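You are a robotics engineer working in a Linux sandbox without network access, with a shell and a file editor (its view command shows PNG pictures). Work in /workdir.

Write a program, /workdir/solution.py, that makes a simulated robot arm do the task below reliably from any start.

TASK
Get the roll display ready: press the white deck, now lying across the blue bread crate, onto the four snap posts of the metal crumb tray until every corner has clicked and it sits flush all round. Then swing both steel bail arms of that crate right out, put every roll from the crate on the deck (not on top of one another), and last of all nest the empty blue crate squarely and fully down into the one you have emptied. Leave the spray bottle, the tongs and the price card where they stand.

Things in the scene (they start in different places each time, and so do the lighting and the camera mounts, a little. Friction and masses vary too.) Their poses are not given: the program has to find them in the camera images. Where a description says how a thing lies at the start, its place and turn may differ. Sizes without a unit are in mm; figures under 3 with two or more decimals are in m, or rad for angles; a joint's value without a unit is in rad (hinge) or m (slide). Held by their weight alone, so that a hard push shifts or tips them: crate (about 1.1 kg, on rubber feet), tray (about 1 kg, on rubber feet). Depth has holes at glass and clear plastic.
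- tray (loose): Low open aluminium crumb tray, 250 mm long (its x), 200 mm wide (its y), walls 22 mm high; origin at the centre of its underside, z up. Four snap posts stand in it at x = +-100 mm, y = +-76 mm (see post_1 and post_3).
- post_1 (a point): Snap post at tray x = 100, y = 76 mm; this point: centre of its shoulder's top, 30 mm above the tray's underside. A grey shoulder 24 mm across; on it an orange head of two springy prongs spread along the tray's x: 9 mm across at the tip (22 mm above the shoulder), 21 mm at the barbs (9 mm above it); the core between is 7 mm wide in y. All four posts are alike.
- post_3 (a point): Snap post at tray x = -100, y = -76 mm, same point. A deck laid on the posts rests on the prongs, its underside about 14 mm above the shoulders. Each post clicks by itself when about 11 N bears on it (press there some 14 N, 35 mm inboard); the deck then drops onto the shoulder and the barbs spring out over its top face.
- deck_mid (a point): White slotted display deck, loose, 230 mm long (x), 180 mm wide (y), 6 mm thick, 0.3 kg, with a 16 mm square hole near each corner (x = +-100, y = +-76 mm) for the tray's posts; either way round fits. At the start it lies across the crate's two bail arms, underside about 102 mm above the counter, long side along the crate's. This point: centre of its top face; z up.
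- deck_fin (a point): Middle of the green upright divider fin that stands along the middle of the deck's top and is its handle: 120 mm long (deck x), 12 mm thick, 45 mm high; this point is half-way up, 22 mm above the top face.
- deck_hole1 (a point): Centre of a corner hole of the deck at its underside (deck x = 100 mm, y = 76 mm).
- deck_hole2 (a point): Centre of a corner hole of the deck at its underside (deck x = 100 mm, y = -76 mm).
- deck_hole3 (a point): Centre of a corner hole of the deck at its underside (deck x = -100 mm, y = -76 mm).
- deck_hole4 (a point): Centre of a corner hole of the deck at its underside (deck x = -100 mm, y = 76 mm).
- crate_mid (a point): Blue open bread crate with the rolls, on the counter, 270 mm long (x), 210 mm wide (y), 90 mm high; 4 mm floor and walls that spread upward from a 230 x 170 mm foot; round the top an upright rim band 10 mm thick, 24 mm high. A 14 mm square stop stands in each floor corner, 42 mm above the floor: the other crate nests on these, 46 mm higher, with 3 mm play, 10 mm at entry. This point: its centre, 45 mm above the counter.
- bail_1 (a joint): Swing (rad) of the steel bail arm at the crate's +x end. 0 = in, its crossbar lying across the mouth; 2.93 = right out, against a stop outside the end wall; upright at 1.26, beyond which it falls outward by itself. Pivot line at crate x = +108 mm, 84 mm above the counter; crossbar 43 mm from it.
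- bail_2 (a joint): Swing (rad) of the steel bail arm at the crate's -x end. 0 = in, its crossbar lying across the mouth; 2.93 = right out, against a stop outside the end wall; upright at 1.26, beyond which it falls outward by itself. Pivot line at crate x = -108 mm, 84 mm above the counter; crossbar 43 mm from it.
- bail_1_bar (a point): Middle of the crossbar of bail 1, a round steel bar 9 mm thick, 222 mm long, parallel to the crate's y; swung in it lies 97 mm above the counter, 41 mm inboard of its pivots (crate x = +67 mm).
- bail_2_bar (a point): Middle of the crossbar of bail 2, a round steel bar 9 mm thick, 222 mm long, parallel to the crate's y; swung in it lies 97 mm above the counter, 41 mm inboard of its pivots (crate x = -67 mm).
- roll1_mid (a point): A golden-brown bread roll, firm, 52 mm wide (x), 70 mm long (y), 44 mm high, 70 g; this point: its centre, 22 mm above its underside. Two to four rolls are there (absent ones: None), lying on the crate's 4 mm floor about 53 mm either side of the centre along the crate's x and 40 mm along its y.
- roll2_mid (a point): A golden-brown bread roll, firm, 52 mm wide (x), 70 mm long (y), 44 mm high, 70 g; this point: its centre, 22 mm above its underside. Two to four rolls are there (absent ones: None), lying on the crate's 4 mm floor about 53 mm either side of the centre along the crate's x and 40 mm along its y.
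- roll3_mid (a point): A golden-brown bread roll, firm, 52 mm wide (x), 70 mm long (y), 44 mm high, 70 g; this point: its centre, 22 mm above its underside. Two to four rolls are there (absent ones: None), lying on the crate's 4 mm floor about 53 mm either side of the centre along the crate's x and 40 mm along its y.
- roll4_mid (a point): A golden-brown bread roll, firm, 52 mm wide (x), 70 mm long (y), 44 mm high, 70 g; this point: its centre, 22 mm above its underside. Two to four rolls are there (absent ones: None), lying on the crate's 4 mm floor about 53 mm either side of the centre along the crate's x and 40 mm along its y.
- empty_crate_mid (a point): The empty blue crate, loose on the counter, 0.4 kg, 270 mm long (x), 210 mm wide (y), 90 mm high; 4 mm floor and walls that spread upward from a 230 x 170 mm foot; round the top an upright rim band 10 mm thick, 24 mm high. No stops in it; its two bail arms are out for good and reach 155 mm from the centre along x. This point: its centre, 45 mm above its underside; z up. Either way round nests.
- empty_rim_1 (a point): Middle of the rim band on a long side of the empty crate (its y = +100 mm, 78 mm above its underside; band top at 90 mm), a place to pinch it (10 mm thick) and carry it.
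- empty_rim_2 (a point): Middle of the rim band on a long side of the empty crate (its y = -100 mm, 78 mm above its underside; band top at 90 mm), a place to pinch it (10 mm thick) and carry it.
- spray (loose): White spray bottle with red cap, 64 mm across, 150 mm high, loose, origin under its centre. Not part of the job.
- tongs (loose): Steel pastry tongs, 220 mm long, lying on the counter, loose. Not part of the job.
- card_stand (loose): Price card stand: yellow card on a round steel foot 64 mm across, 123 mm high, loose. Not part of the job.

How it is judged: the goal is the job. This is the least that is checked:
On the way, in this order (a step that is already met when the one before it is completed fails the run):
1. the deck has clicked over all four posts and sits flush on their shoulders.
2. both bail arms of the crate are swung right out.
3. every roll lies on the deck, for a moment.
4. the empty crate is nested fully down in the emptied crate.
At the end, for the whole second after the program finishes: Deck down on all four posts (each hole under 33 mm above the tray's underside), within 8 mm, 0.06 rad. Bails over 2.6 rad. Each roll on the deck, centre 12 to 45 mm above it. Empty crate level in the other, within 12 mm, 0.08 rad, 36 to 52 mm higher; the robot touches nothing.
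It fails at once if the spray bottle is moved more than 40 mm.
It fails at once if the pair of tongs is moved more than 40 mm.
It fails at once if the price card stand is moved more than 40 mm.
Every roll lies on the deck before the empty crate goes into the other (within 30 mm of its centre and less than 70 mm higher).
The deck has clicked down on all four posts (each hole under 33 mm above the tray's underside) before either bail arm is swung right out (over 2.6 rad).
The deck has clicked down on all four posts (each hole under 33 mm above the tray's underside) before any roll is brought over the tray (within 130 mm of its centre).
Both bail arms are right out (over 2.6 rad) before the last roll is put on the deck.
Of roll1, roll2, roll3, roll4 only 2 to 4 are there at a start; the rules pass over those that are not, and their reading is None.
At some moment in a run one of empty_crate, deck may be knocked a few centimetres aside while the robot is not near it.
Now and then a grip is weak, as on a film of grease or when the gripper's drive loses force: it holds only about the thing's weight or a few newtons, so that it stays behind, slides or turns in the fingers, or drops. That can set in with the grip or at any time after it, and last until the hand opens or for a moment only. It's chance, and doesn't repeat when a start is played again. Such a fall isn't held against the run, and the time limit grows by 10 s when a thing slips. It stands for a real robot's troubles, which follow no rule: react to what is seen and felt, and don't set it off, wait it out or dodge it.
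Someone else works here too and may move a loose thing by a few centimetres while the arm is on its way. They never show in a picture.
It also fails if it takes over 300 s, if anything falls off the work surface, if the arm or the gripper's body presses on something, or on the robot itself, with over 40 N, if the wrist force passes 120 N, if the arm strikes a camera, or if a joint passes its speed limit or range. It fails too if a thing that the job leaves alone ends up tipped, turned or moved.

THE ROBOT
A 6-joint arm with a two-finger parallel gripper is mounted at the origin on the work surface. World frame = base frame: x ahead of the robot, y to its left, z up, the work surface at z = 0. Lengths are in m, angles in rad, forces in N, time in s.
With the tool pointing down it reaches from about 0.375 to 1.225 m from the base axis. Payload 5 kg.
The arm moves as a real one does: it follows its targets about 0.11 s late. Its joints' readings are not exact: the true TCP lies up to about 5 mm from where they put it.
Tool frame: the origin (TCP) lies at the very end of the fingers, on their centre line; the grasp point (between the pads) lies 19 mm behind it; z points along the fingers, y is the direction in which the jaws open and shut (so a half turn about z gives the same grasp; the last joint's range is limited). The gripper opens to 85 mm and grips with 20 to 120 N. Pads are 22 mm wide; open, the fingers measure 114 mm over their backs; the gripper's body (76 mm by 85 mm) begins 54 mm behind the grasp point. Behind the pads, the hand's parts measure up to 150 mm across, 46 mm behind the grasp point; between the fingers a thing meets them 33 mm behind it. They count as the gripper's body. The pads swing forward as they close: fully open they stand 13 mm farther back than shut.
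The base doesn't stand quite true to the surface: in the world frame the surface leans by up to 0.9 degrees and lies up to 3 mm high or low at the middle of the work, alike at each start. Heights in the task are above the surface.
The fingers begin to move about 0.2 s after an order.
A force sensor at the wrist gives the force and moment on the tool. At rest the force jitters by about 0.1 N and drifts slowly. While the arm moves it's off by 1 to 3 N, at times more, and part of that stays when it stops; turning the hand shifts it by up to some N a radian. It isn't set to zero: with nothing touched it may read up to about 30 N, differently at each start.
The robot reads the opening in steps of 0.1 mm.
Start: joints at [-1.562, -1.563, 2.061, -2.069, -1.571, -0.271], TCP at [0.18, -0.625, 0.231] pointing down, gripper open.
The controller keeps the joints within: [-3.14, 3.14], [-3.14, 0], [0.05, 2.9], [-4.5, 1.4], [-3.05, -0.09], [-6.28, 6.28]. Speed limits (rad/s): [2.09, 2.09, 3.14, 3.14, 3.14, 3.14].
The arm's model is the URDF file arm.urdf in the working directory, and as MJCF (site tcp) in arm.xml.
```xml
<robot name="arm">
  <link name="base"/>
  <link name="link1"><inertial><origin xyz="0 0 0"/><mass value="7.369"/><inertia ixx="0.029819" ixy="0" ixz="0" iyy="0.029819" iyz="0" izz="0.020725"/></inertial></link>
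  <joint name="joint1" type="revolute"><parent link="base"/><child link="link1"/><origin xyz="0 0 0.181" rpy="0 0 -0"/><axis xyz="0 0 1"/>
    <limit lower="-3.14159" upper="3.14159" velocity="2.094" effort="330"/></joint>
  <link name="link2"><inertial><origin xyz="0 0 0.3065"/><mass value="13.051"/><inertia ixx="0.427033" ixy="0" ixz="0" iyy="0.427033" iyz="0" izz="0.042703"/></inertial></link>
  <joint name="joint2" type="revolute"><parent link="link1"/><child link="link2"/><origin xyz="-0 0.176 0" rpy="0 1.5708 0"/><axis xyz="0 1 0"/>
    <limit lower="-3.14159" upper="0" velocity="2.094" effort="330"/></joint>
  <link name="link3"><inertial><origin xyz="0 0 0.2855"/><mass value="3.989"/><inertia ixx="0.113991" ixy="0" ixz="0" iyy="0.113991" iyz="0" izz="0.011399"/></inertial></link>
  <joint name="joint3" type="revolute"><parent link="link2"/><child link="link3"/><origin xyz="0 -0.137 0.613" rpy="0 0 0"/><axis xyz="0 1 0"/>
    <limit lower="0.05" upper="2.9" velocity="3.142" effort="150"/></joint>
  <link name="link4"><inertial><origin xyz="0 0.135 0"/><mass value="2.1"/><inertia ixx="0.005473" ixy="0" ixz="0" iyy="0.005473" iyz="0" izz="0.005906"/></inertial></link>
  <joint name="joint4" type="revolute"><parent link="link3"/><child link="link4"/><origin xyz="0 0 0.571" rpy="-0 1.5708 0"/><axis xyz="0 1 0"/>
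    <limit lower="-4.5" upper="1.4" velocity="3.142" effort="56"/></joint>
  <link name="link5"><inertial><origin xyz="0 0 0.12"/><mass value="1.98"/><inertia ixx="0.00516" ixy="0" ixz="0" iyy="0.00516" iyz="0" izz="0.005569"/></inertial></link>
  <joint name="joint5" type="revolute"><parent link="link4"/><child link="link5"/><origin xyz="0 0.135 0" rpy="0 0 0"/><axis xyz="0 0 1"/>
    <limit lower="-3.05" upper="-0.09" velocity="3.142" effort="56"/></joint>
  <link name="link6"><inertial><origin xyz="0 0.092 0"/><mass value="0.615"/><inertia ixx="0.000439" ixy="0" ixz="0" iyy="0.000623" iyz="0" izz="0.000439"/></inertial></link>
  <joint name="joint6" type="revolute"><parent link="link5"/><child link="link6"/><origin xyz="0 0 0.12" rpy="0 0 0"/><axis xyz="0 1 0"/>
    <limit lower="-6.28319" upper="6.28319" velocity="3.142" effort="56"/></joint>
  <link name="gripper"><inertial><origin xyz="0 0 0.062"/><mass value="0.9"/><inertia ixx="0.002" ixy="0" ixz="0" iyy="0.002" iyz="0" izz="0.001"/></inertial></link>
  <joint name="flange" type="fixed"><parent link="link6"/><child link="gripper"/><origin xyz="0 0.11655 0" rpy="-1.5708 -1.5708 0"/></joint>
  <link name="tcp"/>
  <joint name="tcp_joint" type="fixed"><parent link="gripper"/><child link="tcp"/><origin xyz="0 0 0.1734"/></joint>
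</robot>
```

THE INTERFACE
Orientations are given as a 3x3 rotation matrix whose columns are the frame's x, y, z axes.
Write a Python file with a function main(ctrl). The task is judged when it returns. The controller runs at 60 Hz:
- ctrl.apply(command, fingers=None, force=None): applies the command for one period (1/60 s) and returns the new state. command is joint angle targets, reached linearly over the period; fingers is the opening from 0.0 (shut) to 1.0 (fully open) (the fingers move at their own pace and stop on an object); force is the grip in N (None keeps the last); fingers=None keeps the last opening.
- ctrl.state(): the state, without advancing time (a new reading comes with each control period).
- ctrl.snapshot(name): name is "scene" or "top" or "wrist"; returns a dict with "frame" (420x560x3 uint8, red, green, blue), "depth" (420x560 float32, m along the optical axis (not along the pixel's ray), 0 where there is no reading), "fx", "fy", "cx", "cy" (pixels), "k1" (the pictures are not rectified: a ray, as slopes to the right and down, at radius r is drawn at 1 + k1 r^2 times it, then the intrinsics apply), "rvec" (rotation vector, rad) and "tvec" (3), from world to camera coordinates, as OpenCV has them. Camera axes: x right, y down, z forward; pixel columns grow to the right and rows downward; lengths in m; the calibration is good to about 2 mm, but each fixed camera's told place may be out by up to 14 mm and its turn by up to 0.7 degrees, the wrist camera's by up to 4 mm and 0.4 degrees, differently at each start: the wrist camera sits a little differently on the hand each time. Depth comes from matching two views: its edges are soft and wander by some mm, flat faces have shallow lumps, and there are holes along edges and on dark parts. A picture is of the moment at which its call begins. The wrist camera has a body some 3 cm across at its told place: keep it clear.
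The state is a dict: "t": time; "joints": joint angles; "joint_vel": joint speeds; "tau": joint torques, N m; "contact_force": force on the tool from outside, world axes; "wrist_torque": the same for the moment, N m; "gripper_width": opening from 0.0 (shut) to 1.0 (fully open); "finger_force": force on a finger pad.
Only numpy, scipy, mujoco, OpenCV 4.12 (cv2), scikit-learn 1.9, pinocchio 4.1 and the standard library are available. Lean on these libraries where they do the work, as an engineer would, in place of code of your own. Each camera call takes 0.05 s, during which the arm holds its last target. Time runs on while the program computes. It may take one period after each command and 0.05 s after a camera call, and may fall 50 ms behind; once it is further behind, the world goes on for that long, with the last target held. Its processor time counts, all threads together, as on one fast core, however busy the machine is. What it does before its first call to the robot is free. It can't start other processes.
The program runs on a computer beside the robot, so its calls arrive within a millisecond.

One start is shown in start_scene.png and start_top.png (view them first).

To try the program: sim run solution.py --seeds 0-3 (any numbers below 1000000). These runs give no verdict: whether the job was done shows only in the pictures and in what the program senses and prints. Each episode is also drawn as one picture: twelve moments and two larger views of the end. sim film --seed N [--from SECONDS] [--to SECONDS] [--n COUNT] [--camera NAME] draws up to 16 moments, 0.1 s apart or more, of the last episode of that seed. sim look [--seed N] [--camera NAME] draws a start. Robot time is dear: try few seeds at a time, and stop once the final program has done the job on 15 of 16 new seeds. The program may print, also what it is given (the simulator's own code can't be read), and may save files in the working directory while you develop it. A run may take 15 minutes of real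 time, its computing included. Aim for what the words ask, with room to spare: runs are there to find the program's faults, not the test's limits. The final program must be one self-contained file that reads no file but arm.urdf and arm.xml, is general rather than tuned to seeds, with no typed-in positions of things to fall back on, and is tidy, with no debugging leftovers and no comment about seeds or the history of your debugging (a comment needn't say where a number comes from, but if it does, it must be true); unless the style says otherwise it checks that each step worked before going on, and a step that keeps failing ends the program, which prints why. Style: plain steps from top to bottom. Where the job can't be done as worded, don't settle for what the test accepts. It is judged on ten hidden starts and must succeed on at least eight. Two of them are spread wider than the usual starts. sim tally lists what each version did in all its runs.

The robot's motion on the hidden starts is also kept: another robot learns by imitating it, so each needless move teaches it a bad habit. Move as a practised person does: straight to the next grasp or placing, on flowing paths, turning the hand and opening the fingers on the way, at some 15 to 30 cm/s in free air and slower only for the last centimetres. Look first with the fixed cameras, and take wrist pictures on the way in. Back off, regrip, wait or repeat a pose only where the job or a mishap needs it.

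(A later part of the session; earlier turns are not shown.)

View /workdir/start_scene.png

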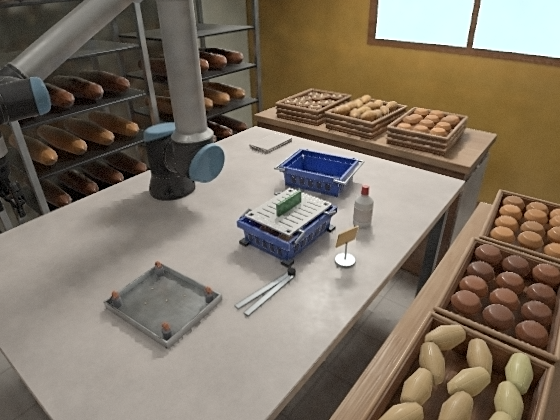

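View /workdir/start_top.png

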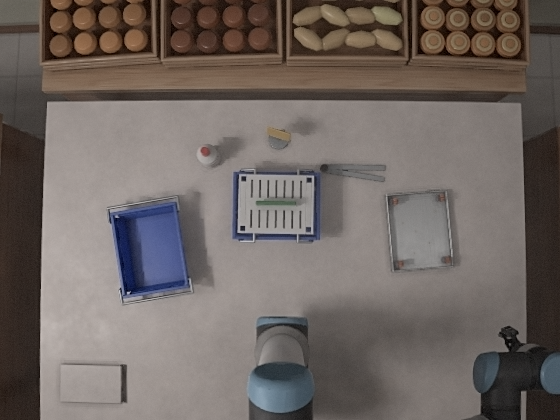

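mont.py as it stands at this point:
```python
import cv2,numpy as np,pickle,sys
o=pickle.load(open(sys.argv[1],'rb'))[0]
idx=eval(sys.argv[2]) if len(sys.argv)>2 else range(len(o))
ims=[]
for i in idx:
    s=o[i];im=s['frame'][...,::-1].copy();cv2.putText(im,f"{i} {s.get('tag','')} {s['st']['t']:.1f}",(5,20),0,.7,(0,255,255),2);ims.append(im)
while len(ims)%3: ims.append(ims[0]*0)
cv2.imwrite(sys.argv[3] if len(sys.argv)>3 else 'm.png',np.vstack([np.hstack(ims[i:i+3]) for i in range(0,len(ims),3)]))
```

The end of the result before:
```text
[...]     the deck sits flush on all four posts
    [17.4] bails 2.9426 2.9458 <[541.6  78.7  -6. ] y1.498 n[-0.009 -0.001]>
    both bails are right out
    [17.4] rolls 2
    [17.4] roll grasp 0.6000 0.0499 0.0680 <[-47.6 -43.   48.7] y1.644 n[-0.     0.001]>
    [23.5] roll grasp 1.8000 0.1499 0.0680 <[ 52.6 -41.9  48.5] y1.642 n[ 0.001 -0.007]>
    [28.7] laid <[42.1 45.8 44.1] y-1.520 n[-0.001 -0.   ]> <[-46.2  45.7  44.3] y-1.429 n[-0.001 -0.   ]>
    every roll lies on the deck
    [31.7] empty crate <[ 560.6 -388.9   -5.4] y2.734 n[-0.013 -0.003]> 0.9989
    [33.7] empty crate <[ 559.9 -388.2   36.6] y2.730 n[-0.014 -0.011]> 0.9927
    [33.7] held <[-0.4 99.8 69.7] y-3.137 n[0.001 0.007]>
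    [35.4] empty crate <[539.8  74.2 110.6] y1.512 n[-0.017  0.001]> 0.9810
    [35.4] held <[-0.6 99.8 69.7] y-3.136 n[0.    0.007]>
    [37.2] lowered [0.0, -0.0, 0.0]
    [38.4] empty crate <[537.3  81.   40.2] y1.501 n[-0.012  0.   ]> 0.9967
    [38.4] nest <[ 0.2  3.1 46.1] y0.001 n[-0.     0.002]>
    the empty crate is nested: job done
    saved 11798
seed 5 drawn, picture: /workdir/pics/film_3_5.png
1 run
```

View /workdir/pics/film_3_5.png

```bash
cd /workdir; python mont.py d/r11798.pkl; cat > plot.py <<'E'
exec(open('p1.py').read());exec(open('p2.py').read())
import pickle,sys
o,lg=pickle.load(open(sys.argv[1],'rb'));t0,t1=(float(sys.argv[2]),float(sys.argv[3])) if len(sys.argv)>2 else (0,1e9)
lg=[l for l in lg if t0<=l[0]['t']<=t1]
t=np.array([l[0]['t'] for l in lg]);P=np.array([forward(l[0]['joints'])[:3,3] for l in lg]);F=np.array([l[0]['contact_force'] for l in lg]);F-=F[0]
v=np.linalg.norm(np.gradient(P,t,axis=0),axis=1)
rows=[('z',[P[:,2]]),('speed',[v]),('Fxyz',list(F.T)),('Fclip',list(np.clip(F,-12,12).T)),('width/ff',[np.array([l[0]['gripper_width']*85 for l in lg]),np.array([l[0]['finger_force'] for l in lg])])]
W,H=1800,230;im=np.full((H*len(rows),W,3),255,'u1')
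X=lambda a:((a-t[0])/(t[-1]-t[0])*(W-1)).astype(int)
for k in np.arange(np.ceil(t[0]),t[-1],1 if t[-1]-t[0]<50 else 2):
    x=X(np.array(k));im[:,x]=225;cv2.putText(im,str(int(k)),(int(x),H*len(rows)-3),0,.4,(0,0,0))
for i,(n,ys) in enumerate(rows):
    lo,hi=min(y.min() for y in ys),max(y.max() for y in ys)+1e-9;im[i*H]=0
    cv2.putText(im,f'{n} {lo:.3f}..{hi:.3f}',(5,i*H+15),0,.5,(0,0,0))
    for y,c in zip(ys,[(0,0,255),(0,160,0),(255,0,0)]): cv2.polylines(im,[np.c_[X(t),(i*H+H-10-(y-lo)/(hi-lo)*(H-20)).astype(int)].astype('i4')],False,c)
cv2.imwrite('pl.png',im)
E
python plot.py d/r11798.pkl
```

View /workdir/pl.png

View /workdir/m.png

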